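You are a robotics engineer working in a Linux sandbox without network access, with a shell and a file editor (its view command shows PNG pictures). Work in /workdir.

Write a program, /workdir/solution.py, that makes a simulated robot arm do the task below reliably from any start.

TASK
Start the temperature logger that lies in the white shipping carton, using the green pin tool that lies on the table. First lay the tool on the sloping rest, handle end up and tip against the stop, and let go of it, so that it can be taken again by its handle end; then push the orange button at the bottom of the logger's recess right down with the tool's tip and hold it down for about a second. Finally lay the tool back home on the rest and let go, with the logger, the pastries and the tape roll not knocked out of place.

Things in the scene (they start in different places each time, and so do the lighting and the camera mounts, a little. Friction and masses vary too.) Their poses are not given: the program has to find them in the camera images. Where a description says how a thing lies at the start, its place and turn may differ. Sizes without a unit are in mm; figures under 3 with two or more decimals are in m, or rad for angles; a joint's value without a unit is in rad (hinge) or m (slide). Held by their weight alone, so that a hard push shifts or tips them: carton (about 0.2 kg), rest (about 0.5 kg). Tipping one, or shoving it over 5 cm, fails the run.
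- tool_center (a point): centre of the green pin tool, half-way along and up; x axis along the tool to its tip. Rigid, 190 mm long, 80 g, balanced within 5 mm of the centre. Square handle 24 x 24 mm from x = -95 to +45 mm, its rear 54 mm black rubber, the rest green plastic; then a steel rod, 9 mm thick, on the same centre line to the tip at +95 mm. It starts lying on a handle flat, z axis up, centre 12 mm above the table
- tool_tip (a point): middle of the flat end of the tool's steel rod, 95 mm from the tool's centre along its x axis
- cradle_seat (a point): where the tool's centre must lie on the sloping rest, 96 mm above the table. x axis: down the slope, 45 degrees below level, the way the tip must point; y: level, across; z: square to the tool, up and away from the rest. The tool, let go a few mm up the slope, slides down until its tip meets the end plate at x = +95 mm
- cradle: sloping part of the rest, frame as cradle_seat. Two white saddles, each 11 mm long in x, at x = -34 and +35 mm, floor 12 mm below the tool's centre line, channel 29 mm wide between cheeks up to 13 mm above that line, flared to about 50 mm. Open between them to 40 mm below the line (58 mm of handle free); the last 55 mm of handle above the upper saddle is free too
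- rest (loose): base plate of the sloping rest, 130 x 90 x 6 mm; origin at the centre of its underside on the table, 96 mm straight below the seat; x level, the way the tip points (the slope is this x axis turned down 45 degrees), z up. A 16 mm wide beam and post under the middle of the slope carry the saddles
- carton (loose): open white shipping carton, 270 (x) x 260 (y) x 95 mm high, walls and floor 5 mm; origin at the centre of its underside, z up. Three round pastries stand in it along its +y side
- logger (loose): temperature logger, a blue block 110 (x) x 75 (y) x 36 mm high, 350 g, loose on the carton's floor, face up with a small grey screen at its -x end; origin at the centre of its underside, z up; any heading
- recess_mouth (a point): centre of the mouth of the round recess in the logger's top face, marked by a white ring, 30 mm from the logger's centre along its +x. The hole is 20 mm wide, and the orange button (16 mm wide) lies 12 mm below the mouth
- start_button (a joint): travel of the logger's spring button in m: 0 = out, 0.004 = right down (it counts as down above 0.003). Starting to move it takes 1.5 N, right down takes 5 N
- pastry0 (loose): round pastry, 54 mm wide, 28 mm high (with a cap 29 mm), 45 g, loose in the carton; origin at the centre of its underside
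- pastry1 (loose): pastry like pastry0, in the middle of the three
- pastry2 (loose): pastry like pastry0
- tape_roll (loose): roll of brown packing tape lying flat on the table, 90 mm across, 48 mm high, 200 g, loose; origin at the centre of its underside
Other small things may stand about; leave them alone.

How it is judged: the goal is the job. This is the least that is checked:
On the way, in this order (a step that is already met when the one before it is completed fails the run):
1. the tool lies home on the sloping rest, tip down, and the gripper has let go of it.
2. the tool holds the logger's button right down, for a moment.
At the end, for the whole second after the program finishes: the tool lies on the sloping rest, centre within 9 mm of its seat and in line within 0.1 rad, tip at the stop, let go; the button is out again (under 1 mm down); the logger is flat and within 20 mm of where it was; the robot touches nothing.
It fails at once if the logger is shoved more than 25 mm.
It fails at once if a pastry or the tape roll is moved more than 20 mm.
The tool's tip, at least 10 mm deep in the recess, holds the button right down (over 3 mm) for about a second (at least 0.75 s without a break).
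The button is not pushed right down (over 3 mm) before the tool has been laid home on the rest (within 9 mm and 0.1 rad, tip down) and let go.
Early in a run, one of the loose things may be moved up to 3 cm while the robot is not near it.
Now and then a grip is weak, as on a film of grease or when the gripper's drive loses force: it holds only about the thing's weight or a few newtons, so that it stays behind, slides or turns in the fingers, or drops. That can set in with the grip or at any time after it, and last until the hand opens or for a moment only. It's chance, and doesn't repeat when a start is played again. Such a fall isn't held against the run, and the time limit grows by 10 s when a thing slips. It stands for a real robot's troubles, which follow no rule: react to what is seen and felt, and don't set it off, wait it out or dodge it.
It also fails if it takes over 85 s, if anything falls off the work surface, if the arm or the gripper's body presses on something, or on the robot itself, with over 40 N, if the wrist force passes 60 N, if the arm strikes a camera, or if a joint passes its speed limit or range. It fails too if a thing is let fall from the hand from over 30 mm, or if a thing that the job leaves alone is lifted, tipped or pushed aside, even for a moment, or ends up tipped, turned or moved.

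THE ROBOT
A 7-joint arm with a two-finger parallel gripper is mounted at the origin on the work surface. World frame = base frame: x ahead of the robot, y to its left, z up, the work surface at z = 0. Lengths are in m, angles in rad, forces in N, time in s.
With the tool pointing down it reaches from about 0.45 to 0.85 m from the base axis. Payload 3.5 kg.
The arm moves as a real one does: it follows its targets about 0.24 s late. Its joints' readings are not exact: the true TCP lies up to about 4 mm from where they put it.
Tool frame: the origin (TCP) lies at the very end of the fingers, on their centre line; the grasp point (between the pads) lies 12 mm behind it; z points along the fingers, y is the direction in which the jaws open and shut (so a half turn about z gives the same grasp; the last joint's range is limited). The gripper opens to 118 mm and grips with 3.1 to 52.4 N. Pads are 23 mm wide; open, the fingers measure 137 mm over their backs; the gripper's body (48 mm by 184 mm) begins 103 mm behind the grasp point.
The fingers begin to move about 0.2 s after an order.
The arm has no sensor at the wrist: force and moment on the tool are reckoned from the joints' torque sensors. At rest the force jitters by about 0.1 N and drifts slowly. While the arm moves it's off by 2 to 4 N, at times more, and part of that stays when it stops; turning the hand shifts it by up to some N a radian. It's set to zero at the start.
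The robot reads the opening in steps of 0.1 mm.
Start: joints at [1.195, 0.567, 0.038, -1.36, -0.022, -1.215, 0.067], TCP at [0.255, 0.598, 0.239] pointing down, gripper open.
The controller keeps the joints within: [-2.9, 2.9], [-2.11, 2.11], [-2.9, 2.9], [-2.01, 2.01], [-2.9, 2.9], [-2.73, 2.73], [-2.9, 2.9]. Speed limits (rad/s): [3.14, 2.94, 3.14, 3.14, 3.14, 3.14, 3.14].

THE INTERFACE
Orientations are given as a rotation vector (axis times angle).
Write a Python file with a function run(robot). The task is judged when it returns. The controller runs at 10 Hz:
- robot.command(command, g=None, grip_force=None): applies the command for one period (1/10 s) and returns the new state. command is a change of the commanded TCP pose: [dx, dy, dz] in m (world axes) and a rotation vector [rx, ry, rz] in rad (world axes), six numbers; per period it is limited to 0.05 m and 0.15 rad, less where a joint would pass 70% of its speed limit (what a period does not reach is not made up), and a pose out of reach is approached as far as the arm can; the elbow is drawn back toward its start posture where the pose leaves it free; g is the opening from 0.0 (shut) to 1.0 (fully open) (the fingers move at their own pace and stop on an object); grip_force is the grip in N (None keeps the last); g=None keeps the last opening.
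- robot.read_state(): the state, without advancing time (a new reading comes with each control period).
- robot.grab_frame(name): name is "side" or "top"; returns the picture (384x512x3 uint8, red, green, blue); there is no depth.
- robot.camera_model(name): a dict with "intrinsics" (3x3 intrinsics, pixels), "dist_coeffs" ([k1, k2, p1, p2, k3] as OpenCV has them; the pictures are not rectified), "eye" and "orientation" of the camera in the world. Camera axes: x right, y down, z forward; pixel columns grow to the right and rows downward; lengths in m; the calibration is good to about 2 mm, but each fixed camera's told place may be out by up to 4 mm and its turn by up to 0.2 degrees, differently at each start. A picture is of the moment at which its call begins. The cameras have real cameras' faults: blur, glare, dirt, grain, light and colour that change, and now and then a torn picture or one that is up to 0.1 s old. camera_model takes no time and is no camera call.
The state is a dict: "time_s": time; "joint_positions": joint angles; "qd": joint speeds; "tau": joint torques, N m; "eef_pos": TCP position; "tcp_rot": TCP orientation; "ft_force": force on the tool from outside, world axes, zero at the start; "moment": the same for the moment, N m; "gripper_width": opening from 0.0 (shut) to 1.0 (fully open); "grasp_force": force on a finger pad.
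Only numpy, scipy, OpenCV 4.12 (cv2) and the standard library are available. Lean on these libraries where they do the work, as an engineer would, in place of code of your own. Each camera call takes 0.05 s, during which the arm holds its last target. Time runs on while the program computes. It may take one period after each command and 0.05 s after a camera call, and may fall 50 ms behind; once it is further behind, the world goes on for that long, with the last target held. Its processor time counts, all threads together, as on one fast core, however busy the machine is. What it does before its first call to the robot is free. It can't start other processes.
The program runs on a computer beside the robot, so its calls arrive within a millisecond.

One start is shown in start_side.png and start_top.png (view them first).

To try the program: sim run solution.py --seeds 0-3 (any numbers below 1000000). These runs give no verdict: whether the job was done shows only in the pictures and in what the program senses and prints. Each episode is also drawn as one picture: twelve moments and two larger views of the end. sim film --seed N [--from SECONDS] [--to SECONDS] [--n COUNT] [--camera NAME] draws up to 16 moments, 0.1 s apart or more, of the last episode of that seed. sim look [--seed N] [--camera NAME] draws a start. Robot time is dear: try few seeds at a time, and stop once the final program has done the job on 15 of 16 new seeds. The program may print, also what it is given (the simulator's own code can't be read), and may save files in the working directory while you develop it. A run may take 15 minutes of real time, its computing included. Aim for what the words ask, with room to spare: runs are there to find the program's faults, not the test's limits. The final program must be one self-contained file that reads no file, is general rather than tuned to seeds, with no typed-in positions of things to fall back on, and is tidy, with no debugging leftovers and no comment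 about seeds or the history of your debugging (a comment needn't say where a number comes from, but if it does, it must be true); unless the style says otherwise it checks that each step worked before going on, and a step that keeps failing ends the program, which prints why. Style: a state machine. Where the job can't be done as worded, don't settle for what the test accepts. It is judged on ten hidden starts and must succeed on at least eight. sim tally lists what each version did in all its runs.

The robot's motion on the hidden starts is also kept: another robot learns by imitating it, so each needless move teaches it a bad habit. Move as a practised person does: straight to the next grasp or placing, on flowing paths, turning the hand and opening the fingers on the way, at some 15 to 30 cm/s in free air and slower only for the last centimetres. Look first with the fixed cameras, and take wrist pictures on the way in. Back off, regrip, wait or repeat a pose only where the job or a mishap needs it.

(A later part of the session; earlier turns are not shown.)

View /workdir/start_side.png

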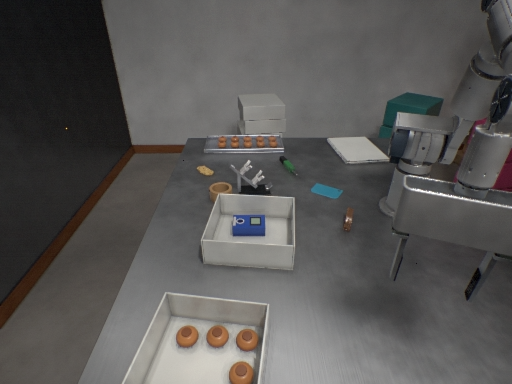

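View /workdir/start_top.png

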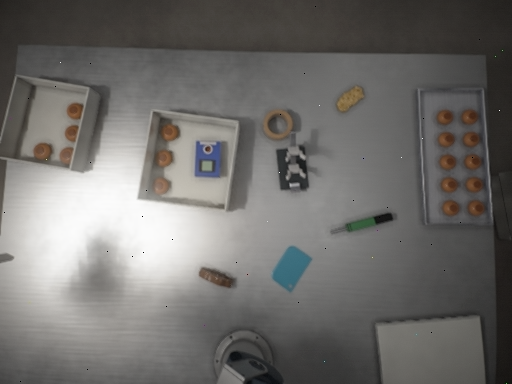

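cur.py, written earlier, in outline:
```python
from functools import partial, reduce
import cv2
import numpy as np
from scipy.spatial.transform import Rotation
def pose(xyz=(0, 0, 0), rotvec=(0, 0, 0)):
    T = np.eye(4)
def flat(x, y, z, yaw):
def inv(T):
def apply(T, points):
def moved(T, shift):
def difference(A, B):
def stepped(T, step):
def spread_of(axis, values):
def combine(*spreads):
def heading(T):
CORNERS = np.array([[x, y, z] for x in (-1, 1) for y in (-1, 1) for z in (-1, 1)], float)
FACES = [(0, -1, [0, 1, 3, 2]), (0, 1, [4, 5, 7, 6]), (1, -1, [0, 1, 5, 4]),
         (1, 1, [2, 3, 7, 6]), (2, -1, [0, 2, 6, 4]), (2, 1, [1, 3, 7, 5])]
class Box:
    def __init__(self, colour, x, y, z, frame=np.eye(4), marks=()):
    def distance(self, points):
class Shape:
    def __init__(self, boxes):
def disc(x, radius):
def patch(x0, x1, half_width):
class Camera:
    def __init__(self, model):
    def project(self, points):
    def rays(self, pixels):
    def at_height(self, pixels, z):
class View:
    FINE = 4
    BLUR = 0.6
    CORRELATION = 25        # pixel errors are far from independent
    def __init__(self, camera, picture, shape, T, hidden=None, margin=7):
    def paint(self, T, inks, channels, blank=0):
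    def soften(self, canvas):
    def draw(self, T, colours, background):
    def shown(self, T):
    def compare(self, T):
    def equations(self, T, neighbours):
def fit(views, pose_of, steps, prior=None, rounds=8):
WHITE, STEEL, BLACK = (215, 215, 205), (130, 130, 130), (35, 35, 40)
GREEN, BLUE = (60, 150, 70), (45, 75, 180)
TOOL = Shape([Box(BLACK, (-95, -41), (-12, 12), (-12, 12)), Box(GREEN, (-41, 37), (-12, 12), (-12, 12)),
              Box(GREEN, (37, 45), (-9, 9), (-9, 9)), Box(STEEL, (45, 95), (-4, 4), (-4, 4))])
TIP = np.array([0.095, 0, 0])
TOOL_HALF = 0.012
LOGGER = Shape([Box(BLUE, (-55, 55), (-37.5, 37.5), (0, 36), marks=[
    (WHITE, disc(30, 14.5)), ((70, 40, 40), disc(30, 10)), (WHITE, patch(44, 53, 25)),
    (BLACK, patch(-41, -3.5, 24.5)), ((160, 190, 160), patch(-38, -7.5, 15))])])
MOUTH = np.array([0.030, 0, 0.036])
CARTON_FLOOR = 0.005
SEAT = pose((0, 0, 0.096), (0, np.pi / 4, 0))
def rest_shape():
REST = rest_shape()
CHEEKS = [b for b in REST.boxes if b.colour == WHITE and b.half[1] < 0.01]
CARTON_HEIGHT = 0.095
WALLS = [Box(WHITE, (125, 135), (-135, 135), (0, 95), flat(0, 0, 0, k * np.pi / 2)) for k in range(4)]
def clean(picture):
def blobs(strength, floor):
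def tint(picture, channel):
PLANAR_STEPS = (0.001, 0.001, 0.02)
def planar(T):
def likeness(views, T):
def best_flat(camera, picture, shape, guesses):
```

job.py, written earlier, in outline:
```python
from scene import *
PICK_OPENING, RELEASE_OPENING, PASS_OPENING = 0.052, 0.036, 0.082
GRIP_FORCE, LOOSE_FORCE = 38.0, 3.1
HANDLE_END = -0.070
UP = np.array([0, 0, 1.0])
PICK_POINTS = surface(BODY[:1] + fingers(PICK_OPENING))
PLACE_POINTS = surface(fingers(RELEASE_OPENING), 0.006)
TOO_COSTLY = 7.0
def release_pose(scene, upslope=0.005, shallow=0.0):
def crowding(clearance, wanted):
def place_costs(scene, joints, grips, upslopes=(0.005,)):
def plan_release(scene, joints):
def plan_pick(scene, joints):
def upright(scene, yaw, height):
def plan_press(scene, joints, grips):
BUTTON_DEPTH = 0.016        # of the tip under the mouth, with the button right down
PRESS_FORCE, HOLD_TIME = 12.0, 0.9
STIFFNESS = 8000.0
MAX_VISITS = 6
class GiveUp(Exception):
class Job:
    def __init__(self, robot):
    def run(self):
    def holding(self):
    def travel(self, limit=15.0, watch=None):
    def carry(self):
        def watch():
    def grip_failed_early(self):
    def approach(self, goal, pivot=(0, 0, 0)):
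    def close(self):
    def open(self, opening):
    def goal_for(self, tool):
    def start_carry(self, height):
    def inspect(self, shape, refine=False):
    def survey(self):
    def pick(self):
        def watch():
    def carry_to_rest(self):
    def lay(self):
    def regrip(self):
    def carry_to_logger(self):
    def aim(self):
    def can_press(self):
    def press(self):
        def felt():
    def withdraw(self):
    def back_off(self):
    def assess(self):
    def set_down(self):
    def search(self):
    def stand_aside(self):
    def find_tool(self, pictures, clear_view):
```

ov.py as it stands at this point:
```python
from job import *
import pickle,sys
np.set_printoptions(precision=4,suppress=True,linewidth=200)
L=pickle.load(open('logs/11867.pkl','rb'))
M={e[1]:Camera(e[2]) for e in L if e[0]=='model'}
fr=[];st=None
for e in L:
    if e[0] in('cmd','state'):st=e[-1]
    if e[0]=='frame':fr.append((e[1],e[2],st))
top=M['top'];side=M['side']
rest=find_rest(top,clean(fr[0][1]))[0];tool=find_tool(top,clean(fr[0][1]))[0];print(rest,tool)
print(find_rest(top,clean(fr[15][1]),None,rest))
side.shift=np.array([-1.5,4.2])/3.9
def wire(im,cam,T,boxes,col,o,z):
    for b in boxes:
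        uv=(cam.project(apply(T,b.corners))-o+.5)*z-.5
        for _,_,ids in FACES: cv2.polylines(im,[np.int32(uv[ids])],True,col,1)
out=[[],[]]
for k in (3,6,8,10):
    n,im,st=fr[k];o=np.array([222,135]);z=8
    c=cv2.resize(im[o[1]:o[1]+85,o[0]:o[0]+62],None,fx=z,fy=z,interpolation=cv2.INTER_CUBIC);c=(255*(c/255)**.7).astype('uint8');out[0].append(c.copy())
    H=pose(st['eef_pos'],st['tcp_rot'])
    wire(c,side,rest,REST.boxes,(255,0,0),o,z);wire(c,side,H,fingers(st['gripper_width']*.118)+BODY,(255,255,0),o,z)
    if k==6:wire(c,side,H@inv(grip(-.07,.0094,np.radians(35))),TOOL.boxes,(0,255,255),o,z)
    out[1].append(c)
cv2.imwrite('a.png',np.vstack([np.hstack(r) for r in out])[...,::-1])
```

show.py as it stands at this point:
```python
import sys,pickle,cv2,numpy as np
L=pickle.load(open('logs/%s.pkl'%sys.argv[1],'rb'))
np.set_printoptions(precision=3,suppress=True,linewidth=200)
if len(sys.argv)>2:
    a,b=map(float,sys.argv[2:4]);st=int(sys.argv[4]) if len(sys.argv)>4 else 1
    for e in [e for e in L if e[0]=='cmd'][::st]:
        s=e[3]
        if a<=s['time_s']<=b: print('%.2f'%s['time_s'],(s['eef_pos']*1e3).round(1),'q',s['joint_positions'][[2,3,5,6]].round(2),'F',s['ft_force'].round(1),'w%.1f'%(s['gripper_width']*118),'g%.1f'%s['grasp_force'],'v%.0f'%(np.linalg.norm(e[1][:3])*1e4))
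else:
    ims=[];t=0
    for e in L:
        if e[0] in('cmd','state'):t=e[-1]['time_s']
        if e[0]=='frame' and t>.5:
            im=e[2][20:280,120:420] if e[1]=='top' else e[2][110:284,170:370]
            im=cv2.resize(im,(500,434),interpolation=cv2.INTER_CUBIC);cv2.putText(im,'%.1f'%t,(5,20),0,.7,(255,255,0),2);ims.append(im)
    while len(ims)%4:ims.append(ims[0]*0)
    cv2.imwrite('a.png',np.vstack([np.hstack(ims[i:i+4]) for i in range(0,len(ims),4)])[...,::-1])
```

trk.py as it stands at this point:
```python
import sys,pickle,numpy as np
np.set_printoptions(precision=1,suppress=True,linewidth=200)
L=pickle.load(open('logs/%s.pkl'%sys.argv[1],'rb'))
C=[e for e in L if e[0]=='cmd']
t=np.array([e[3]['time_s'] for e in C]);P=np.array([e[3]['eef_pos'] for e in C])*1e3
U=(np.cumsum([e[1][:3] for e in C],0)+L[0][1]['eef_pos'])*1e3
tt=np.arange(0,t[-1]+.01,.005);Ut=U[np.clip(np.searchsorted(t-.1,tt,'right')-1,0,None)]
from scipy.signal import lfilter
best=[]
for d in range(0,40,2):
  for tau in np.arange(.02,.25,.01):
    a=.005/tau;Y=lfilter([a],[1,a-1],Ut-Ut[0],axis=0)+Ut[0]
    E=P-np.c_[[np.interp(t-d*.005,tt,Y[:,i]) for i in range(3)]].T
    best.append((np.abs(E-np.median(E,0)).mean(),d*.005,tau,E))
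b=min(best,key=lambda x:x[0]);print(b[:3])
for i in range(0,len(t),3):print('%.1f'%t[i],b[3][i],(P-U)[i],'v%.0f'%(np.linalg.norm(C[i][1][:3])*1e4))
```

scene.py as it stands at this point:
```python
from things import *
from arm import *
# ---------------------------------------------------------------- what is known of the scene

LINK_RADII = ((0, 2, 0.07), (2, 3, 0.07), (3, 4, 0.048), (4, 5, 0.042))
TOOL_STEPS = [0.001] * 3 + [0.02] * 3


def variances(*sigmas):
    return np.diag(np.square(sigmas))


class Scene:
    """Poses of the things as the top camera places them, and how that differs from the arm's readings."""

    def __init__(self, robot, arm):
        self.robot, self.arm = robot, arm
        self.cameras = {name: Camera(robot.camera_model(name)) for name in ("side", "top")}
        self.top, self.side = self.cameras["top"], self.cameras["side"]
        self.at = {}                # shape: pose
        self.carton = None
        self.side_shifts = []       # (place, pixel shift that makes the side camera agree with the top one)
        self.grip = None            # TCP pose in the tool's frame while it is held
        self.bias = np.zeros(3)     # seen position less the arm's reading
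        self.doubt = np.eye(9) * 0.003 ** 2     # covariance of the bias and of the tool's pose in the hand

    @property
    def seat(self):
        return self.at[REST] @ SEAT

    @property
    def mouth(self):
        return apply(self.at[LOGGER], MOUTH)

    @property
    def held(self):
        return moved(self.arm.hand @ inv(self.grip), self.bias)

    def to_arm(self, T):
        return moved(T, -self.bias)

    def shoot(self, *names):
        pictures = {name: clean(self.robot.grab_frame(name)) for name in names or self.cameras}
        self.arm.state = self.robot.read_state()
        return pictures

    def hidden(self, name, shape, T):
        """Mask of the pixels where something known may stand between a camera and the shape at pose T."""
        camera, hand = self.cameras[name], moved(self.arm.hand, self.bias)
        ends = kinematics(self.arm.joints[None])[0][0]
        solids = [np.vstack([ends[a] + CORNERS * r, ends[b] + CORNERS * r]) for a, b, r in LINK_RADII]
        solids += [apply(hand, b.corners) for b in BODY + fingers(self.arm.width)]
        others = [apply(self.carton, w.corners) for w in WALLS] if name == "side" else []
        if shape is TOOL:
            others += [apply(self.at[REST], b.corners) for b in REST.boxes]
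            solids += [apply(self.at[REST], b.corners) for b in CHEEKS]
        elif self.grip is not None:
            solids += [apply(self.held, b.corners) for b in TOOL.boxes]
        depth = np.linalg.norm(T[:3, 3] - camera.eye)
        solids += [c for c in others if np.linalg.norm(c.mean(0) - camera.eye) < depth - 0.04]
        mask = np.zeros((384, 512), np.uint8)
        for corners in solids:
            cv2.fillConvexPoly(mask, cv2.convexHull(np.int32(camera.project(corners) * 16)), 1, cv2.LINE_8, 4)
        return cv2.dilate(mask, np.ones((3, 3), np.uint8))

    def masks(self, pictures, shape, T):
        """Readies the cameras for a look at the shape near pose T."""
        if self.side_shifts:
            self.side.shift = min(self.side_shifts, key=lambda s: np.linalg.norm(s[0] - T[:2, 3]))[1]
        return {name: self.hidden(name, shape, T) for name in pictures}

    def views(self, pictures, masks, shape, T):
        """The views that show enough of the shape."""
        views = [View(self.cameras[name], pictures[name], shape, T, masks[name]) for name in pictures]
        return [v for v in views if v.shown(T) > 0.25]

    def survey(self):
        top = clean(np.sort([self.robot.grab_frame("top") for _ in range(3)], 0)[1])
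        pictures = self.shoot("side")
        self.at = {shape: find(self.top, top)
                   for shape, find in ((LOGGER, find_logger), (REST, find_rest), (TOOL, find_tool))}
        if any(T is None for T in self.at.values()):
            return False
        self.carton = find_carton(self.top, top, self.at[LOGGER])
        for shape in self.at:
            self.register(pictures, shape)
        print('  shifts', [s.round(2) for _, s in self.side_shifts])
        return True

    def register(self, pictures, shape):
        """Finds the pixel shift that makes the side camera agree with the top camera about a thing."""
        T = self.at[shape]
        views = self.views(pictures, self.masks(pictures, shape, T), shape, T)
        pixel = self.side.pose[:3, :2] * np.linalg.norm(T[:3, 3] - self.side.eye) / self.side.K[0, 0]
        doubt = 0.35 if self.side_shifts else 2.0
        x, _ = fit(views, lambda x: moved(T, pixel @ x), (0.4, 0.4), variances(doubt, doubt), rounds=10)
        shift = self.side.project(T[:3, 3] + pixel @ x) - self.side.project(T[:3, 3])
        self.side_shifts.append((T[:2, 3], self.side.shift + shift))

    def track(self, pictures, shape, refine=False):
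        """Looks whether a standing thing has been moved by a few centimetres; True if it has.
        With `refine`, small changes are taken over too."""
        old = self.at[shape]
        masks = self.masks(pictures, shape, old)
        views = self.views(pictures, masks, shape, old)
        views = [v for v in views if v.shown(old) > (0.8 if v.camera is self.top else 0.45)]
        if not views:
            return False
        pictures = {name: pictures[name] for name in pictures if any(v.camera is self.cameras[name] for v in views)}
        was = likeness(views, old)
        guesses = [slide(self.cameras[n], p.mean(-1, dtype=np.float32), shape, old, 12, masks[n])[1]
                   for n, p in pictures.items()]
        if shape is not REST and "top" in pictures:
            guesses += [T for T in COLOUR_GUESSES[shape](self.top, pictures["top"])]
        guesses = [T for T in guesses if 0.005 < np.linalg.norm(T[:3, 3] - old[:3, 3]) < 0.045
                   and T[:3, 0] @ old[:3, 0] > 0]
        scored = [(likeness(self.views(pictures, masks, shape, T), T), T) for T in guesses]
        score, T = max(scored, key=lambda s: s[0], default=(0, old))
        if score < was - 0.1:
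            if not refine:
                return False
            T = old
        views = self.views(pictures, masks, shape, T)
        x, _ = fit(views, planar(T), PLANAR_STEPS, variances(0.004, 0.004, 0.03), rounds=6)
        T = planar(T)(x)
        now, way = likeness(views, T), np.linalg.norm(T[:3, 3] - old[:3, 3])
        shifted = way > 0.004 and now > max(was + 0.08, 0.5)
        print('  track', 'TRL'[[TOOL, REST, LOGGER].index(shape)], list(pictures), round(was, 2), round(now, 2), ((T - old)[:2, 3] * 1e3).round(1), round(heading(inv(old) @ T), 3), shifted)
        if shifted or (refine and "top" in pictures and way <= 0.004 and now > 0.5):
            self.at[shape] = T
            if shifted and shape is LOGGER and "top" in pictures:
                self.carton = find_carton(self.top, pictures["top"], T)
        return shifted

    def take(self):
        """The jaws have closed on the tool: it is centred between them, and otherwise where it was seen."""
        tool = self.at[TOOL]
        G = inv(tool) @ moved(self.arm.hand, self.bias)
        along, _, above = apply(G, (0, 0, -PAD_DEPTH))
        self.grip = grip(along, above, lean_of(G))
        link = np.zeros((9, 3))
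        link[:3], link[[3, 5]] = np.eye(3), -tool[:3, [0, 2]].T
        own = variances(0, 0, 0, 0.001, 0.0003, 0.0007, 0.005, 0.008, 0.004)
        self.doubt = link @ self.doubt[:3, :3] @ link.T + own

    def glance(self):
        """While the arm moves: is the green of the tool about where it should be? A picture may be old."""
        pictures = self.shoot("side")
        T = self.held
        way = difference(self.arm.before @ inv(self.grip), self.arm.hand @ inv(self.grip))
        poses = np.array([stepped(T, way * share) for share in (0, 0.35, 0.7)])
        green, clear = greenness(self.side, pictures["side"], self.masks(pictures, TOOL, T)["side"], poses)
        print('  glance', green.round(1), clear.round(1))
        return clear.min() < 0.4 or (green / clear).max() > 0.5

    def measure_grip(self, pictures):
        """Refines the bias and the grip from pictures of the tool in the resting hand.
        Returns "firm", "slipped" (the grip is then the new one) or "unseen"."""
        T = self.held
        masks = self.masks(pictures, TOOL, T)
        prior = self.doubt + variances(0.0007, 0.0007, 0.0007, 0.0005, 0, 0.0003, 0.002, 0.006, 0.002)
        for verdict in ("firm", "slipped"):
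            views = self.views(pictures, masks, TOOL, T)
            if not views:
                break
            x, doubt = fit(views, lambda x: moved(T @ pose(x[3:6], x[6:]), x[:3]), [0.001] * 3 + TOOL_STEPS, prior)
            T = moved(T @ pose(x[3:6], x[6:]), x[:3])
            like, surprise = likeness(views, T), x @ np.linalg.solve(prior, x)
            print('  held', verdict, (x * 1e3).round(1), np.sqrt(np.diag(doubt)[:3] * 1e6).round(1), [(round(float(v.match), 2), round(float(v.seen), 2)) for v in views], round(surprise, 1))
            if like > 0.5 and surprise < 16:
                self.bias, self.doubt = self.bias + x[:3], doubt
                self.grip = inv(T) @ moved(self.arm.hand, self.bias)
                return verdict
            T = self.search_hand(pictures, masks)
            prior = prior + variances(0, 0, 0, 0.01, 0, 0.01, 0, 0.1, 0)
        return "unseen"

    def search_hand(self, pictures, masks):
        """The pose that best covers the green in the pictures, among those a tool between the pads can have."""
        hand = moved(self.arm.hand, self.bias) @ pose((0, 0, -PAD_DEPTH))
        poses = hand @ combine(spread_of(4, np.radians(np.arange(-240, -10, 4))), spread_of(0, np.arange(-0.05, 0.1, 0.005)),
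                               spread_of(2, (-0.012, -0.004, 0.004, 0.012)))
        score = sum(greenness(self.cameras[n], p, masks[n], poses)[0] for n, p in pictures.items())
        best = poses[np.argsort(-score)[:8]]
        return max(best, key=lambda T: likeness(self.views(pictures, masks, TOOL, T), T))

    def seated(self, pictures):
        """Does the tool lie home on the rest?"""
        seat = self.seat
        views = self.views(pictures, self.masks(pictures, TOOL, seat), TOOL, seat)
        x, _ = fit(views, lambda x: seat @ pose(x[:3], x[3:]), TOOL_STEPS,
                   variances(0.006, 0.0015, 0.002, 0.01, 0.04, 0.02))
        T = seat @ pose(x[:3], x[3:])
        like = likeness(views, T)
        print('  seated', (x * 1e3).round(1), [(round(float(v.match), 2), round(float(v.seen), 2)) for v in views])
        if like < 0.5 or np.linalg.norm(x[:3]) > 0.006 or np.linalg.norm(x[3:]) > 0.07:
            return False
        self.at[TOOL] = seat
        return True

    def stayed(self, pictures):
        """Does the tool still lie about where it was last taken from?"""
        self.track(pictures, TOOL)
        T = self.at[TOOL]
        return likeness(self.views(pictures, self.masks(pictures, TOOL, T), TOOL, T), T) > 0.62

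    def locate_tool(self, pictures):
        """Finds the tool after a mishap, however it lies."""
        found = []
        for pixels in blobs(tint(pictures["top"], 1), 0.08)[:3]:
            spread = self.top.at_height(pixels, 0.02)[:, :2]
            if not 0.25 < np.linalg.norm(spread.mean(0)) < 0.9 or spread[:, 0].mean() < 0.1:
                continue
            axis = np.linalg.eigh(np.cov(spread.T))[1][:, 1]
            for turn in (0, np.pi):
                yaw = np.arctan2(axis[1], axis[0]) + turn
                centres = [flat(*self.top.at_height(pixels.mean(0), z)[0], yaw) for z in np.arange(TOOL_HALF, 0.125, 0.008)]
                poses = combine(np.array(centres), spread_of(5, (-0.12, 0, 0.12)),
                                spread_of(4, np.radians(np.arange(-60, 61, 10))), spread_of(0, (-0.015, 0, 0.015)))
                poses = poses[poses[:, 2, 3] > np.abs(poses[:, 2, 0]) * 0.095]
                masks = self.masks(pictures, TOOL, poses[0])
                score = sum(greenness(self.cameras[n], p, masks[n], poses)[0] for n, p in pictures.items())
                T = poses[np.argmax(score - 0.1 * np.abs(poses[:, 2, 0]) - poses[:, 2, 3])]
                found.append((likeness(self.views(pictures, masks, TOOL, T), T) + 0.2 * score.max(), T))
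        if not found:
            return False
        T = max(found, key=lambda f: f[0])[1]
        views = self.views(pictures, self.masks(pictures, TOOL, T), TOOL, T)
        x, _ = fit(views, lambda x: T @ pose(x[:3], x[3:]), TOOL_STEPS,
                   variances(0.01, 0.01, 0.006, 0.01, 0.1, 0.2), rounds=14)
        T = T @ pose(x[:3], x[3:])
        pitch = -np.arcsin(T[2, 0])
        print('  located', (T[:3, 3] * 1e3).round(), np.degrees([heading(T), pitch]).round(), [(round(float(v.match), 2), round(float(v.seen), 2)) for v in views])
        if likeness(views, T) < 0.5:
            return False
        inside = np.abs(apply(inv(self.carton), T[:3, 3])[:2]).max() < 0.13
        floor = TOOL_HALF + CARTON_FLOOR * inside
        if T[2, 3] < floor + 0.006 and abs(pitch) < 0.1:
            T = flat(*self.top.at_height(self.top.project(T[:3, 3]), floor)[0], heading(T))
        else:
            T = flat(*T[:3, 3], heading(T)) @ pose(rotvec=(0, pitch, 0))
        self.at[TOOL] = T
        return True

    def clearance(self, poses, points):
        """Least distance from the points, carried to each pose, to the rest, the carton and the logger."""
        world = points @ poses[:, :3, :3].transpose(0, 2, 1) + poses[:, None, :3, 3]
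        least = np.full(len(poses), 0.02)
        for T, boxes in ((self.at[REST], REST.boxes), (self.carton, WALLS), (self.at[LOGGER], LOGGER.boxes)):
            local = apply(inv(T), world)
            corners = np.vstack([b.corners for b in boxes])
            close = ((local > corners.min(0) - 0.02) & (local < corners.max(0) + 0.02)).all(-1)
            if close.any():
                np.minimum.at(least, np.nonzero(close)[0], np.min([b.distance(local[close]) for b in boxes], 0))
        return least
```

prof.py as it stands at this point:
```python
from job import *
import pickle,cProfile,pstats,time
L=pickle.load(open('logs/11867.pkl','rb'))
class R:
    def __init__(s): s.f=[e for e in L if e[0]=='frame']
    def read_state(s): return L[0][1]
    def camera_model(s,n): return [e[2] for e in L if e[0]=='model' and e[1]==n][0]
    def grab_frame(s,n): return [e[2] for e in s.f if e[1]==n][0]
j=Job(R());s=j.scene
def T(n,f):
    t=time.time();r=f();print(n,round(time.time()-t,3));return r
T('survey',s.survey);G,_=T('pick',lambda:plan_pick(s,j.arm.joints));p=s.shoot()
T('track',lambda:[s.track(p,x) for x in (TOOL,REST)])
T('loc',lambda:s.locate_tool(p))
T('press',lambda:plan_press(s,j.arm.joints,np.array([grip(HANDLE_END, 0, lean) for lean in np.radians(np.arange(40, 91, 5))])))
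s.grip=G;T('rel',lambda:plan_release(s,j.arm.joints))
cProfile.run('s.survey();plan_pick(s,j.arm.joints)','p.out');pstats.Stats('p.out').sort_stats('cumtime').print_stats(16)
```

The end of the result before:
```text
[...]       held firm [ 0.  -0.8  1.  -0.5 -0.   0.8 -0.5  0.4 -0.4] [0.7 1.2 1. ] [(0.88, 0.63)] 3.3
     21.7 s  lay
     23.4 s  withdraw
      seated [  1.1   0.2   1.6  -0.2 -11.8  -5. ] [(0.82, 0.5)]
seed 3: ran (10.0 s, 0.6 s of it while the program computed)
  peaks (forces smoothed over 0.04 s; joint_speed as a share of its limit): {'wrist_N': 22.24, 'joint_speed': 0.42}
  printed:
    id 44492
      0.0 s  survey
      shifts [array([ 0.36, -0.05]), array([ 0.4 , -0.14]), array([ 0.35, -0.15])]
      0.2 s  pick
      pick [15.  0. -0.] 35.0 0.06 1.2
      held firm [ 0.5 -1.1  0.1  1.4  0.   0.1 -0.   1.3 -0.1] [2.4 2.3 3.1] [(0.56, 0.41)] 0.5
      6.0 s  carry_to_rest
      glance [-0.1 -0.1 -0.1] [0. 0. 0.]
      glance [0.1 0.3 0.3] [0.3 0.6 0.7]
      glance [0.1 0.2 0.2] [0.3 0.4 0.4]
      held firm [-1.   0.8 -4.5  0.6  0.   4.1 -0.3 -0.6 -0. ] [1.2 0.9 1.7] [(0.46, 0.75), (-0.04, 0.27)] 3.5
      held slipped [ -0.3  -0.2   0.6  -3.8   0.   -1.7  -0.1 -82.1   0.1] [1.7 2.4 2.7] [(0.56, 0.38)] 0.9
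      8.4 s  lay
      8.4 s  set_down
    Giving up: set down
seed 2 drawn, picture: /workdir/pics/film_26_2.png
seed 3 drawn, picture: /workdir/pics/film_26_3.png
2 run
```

```bash
cd /workdir; cat > replay.py <<'E'
# offline: feed a recorded run to the current code for as long as it makes the same calls
import sys,pickle,numpy as np,cv2
import cur
from cur import *
np.set_printoptions(suppress=True,linewidth=200)
L=[e for e in pickle.load(open('logs/%s.pkl'%sys.argv[1],'rb'))]
class End(Exception):pass
class R:
    def __init__(s): s.i=0;s.st=L[0][1]
    def nxt(s,kind,name=None):
        j=s.i
        while j<len(L) and not(L[j][0]==kind and (name is None or L[j][1]==name)):
            if L[j][0]=='cmd': return None
            j+=1
        if j>=len(L): raise End
        s.i=j+1;return L[j]
    def read_state(s):
        if s.i<len(L) and L[s.i][0]=='state': s.st=L[s.i][1];s.i+=1
        return s.st
    def camera_model(s,n): return [e[2] for e in L if e[0]=='model' and e[1]==n][0]
    def grab_frame(s,n):
        e=s.nxt('frame',n)
        if e: return e[2]
        c=[(abs(k-s.i),k) for k,e in enumerate(L) if e[0]=='frame' and e[1]==n];print('  (frame off by %d)'%min(c)[0]);return L[min(c)[1]][2]
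    def command(s,c,g=None,grip_force=None): s.st=s.nxt('cmd')[3];return s.st
ims=[]
def snap(s,pics,T,tag):
    m=s.masks(pics,TOOL,T)
    for n,p in pics.items():
        cam=s.cameras[n];o=(cam.project(T[:3,3])-32).astype(int).clip(0,(448,320));z=6
        c=cv2.resize(p[o[1]:o[1]+64,o[0]:o[0]+64],None,fx=z,fy=z,interpolation=cv2.INTER_CUBIC)
        mm=cv2.resize(m[n][o[1]:o[1]+64,o[0]:o[0]+64],None,fx=z,fy=z,interpolation=0)
        cv2.drawContours(c,cv2.findContours(mm,cv2.RETR_LIST,cv2.CHAIN_APPROX_NONE)[0],-1,(255,255,0),1)
        for b in TOOL.boxes:
            uv=(cam.project(apply(T,b.corners))-o+.5)*z-.5
            cv2.polylines(c,[cv2.convexHull(np.int32(uv))],True,(255,0,0),1)
        cv2.putText(c,'%s %.1f'%(tag,s.arm.state['time_s']),(5,20),0,.6,(0,255,255),2);ims.append(c)
def wrap(name,get):
    f=getattr(Scene,name)
    def g(s,p):
        r=f(s,p);snap(s,p,get(s),'%s %s'%(name[:4],r));return r
    setattr(Scene,name,g)
wrap('measure_grip',lambda s:s.held);wrap('seated',lambda s:s.seat);wrap('locate_tool',lambda s:s.at[TOOL])
try: run(R())
except End: pass
ims=ims[:30]
while len(ims)%6:ims.append(ims[0]*0)
cv2.imwrite(sys.argv[2] if len(sys.argv)>2 else 'a.png',np.vstack([np.hstack(ims[i:i+6]) for i in range(0,len(ims),6)])[...,::-1])
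E
export OPENBLAS_NUM_THREADS=1; python3 replay.py 11867 a.png >/dev/null; python3 replay.py 44492 b.png | tail -5
```

View /workdir/a.png

View /workdir/b.png

```text
  held firm [-1.   0.8 -4.5  0.6  0.   4.1 -0.3 -0.6 -0. ] [1.2 0.9 1.7] [(0.46, 0.75), (-0.04, 0.27)] 3.5
  held slipped [ -0.3  -0.2   0.6  -3.8   0.   -1.7  -0.1 -82.1   0.1] [1.7 2.4 2.7] [(0.56, 0.38)] 0.9
  8.4 s  lay
  8.4 s  set_down
Giving up: set down
```

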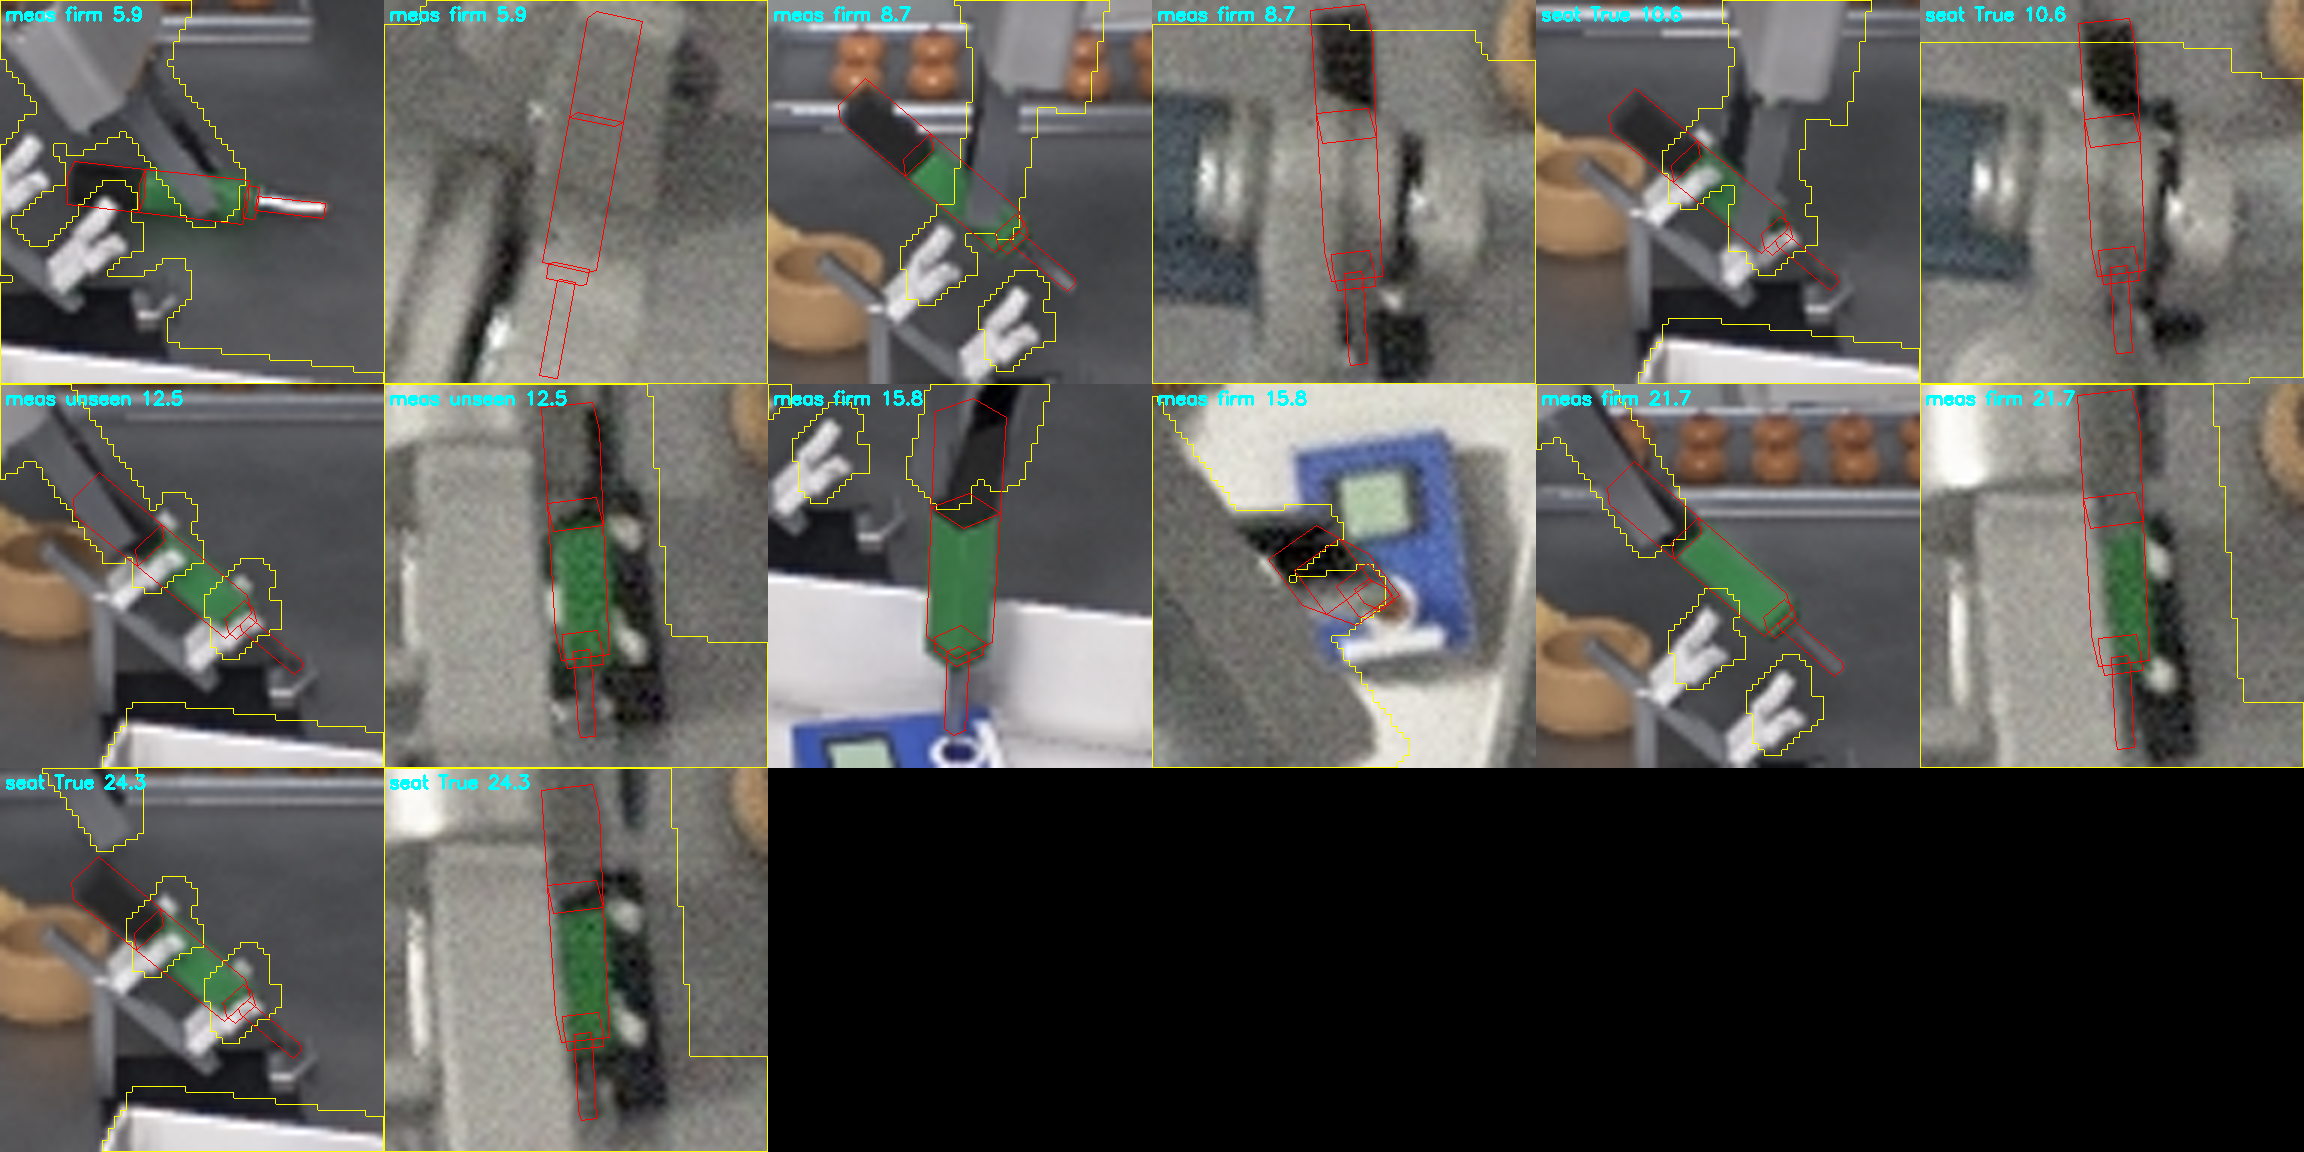

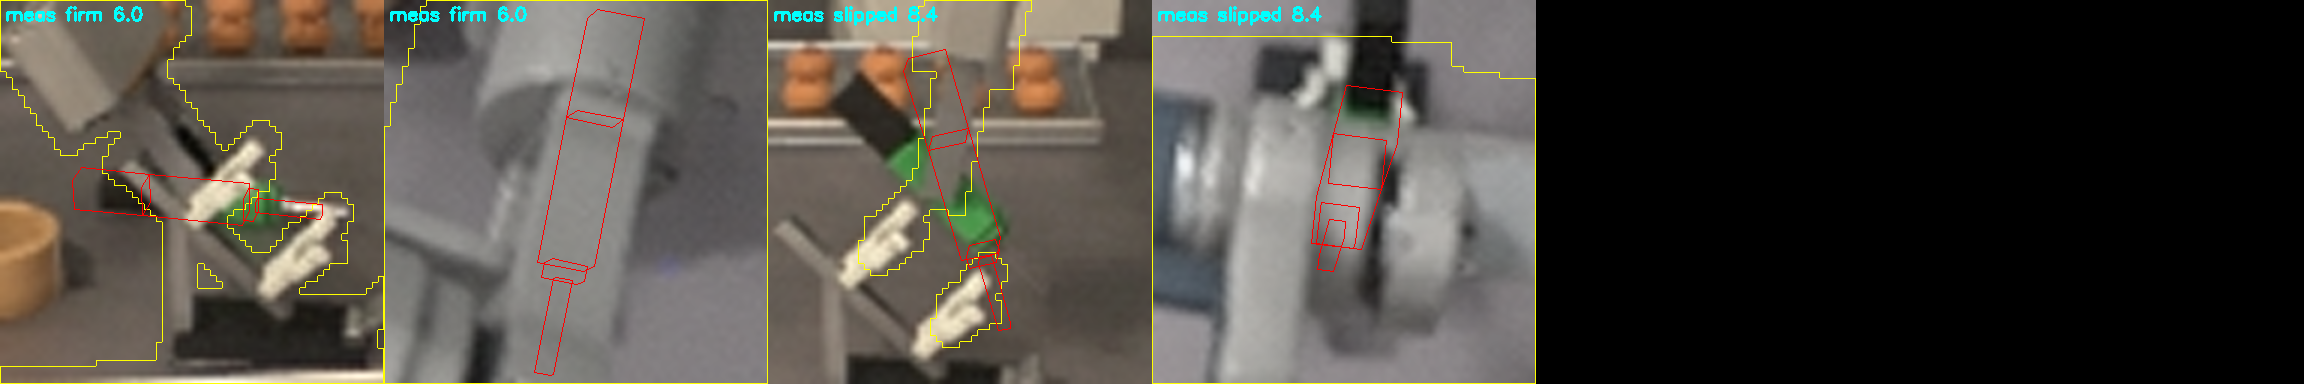

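```bash
cd /workdir; cat > ov.py <<'E'
from job import *
import pickle,sys
def frames(i):
    L=pickle.load(open('logs/%s.pkl'%i,'rb'))
    M={e[1]:Camera(e[2]) for e in L if e[0]=='model'}
    fr=[];st=None
    for e in L:
        if e[0] in('cmd','state'):st=e[-1]
        if e[0]=='frame' and e[1]=='top':fr.append((e[2],st,M['top']))
    return fr
A=frames(44492);B=frames(11867)
ims=[]
def tube(a,b,r):
    d=(b-a)/np.linalg.norm(b-a);u=np.cross(d,[.3,.5,.8]);u/=np.linalg.norm(u);v=np.cross(d,u);t=np.linspace(0,6.283,12)[:,None]
    c=r*(u*np.cos(t)+v*np.sin(t));return np.vstack([a+c,b+c])
for im,st,cam in A[2:7]+B[5:12]:
    z=2;c=cv2.resize(im[0:384,130:430],None,fx=z,fy=z,interpolation=cv2.INTER_CUBIC);o=np.array([130,0])
    e,ax,R=kinematics(st['joint_positions'][None]);e=e[0];ax=ax[0]
    H=pose(st['eef_pos'],st['tcp_rot'])
    S=[tube(e[1],e[2],.06),tube(e[2]-ax[3]*.085,e[3]+ax[3]*.03,.07),tube(e[3],e[4],.043),tube(e[4]-ax[5]*.055,e[5]+ax[5]*.022,.04),tube(e[5],e[5]+ax[6]*.14,.032),apply(H,BODY[0].corners)]
    for s in S: cv2.polylines(c,[cv2.convexHull(np.int32((cam.project(s)-o+.5)*z))],True,(255,255,0),1)
    cv2.polylines(c,[np.int32((cam.project(e[1:])-o+.5)*z)],False,(255,0,0),1)
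    cv2.putText(c,'%.1f'%st['time_s'],(5,20),0,.7,(0,255,255),2);ims.append(c)
cv2.imwrite('a.png',np.vstack([np.hstack(ims[i:i+4]) for i in (0,4,8)])[...,::-1])
E
python3 ov.py
```

View /workdir/a.png

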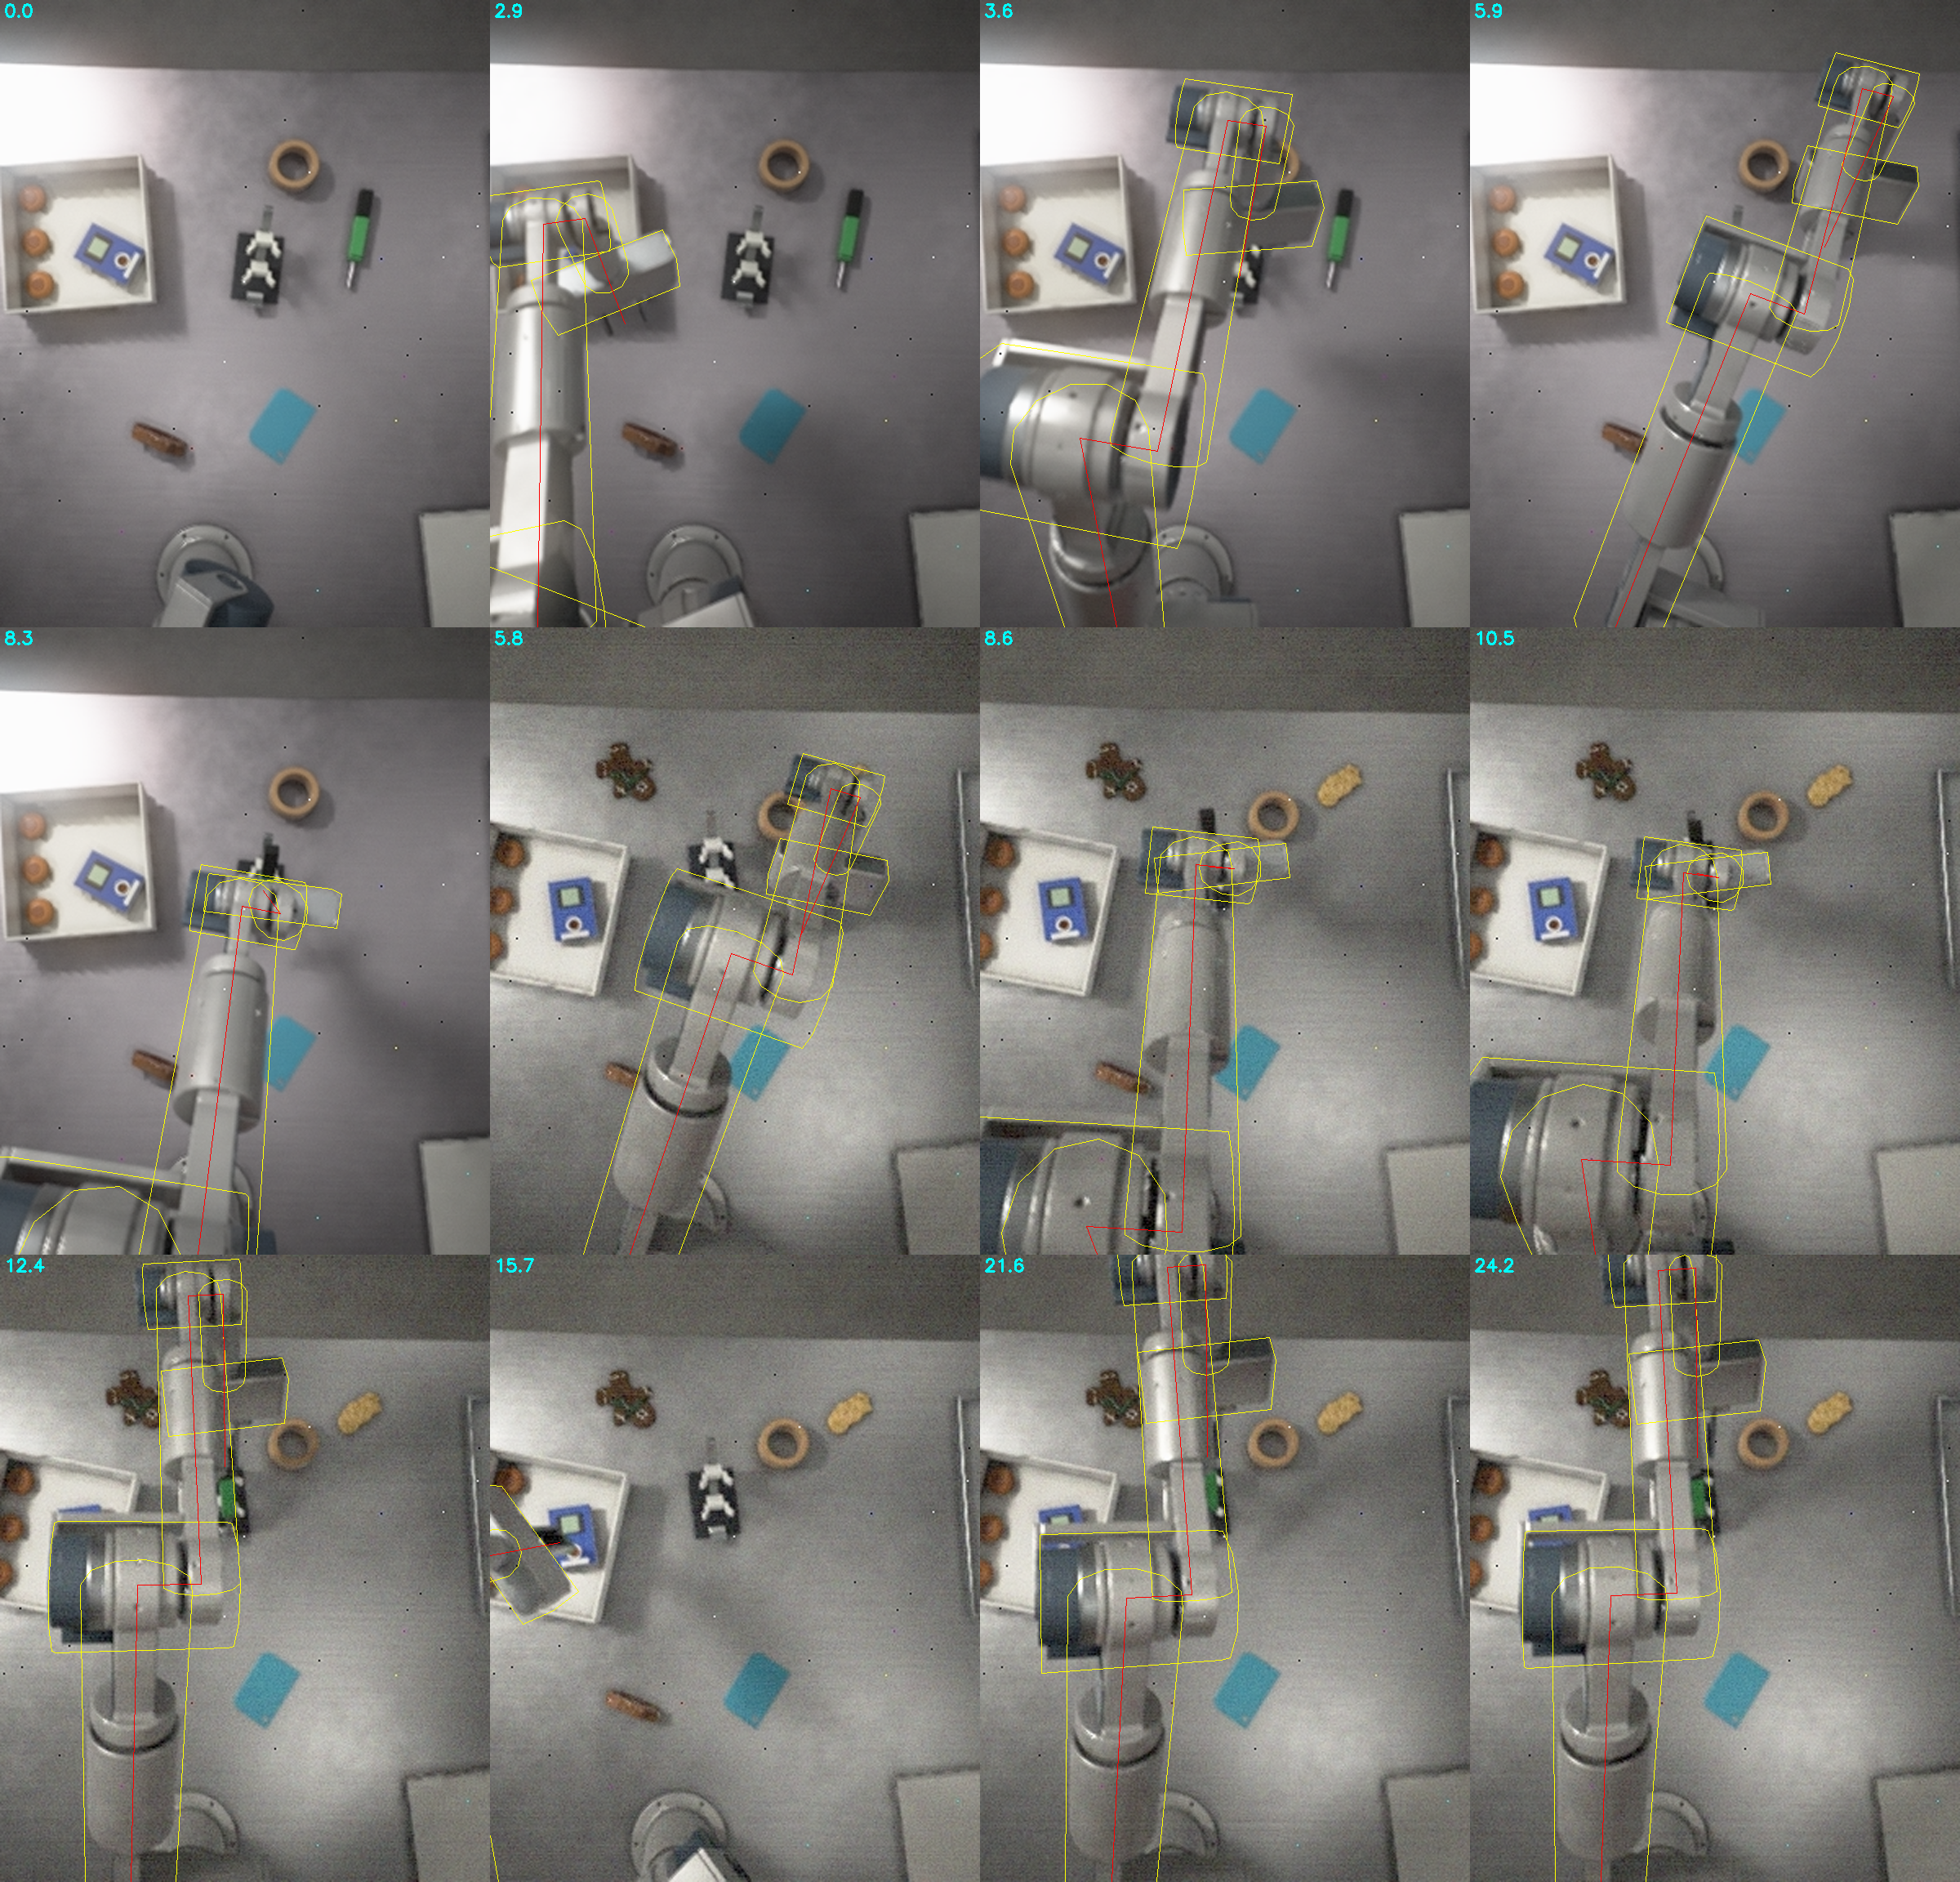

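```bash
cd /workdir; python3 show.py 44492 4.4 6.6; python3 - <<'E'
import pickle,cv2,numpy as np
L=pickle.load(open('logs/44492.pkl','rb'));ims=[]
for e in L:
    if e[0] in('cmd','state'):t=e[-1]['time_s']
    if e[0]=='frame' and e[1]=='side':
        c=cv2.resize(e[2][130:220,215:305],None,fx=5,fy=5,interpolation=cv2.INTER_CUBIC);cv2.putText(c,'%.1f'%t,(5,20),0,.7,(0,255,255),2);ims.append(c)
cv2.imwrite('a.png',np.vstack([np.hstack(ims[:3]),np.hstack(ims[3:6])])[...,::-1])
E
```

View /workdir/a.png

```text
4.45 [ 597.2 -268.6  161.5] q [-0.07 -0.68 -1.95 -0.19] F [-1.1 -2.6 -0.4] w52.0 g0.0 v170
4.60 [ 598.5 -272.9  140.6] q [-0.05 -0.67 -1.94 -0.17] F [ 0.2 -2.2 -0.3] w52.0 g0.0 v255
4.70 [ 602.8 -274.6  125.3] q [-0.05 -0.67 -1.92 -0.17] F [-0.8 -2.8 -0.2] w52.0 g0.0 v170
4.80 [ 604.3 -275.2  107.1] q [-0.04 -0.68 -1.89 -0.16] F [ 0.1 -0.8 -1.3] w52.0 g0.0 v170
4.90 [ 603.6 -275.1   88. ] q [-0.03 -0.69 -1.87 -0.16] F [-0.7 -2.7 -2.6] w52.0 g0.0 v170
5.00 [ 603.1 -275.1   69.9] q [-0.02 -0.71 -1.84 -0.15] F [ 0.1 -3.2 -2.2] w52.0 g0.0 v162
5.10 [ 602.8 -275.2   52.7] q [-0.01 -0.72 -1.82 -0.15] F [ 0.1 -3.4 -1.5] w52.0 g0.0 v120
5.20 [ 602.5 -275.2   37.3] q [-0.01 -0.72 -1.8  -0.14] F [-0.8 -2.1 -2. ] w52.0 g0.0 v59
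5.30 [ 602.2 -275.1   25.5] q [ 0.   -0.73 -1.78 -0.14] F [ 0.2 -2.5 -1.5] w52.0 g0.0 v12
5.40 [ 602.  -275.1   18.4] q [ 0.01 -0.73 -1.77 -0.13] F [-0.1 -3.4 -1.7] w52.0 g0.0 v0
5.50 [ 602.2 -275.2   15.2] q [ 0.01 -0.73 -1.77 -0.13] F [ 0.4 -3.4 -1.9] w52.0 g0.0 v0
5.60 [ 602.3 -275.3   13.9] q [ 0.02 -0.73 -1.77 -0.13] F [ 1.1 -2.6 -1.9] w52.0 g0.0 v0
5.70 [ 602.2 -275.2   13. ] q [ 0.03 -0.74 -1.76 -0.13] F [ 1.3 -2.5 -1.3] w52.0 g0.0 v0
5.80 [ 602.1 -275.1   12.2] q [ 0.03 -0.74 -1.76 -0.12] F [ 1.9 -3.1 -1. ] w37.7 g0.0 v0
5.90 [ 601.8 -275.1   11.7] q [ 0.04 -0.74 -1.76 -0.12] F [ 1.9 -1.   8.2] w23.9 g38.0 v0
6.10 [ 601.8 -275.2   11.7] q [ 0.04 -0.74 -1.77 -0.12] F [ 2.4  0.5 21. ] w23.9 g38.0 v35
6.20 [ 601.8 -275.2   11.8] q [ 0.05 -0.74 -1.77 -0.12] F [ 2.6 -2.5  5.4] w23.9 g38.0 v113
6.30 [ 602.  -274.8   13.1] q [ 0.05 -0.74 -1.77 -0.12] F [ 1.4 -3.  -3.3] w23.9 g38.0 v205
6.40 [ 601.6 -274.7   24.3] q [ 0.05 -0.74 -1.78 -0.12] F [-1.  -2.7 -5.6] w23.9 g38.0 v267
6.55 [ 600.1 -274.4   53.8] q [ 0.06 -0.74 -1.82 -0.12] F [-1.2 -2.4 -5. ] w23.9 g38.0 v390
```

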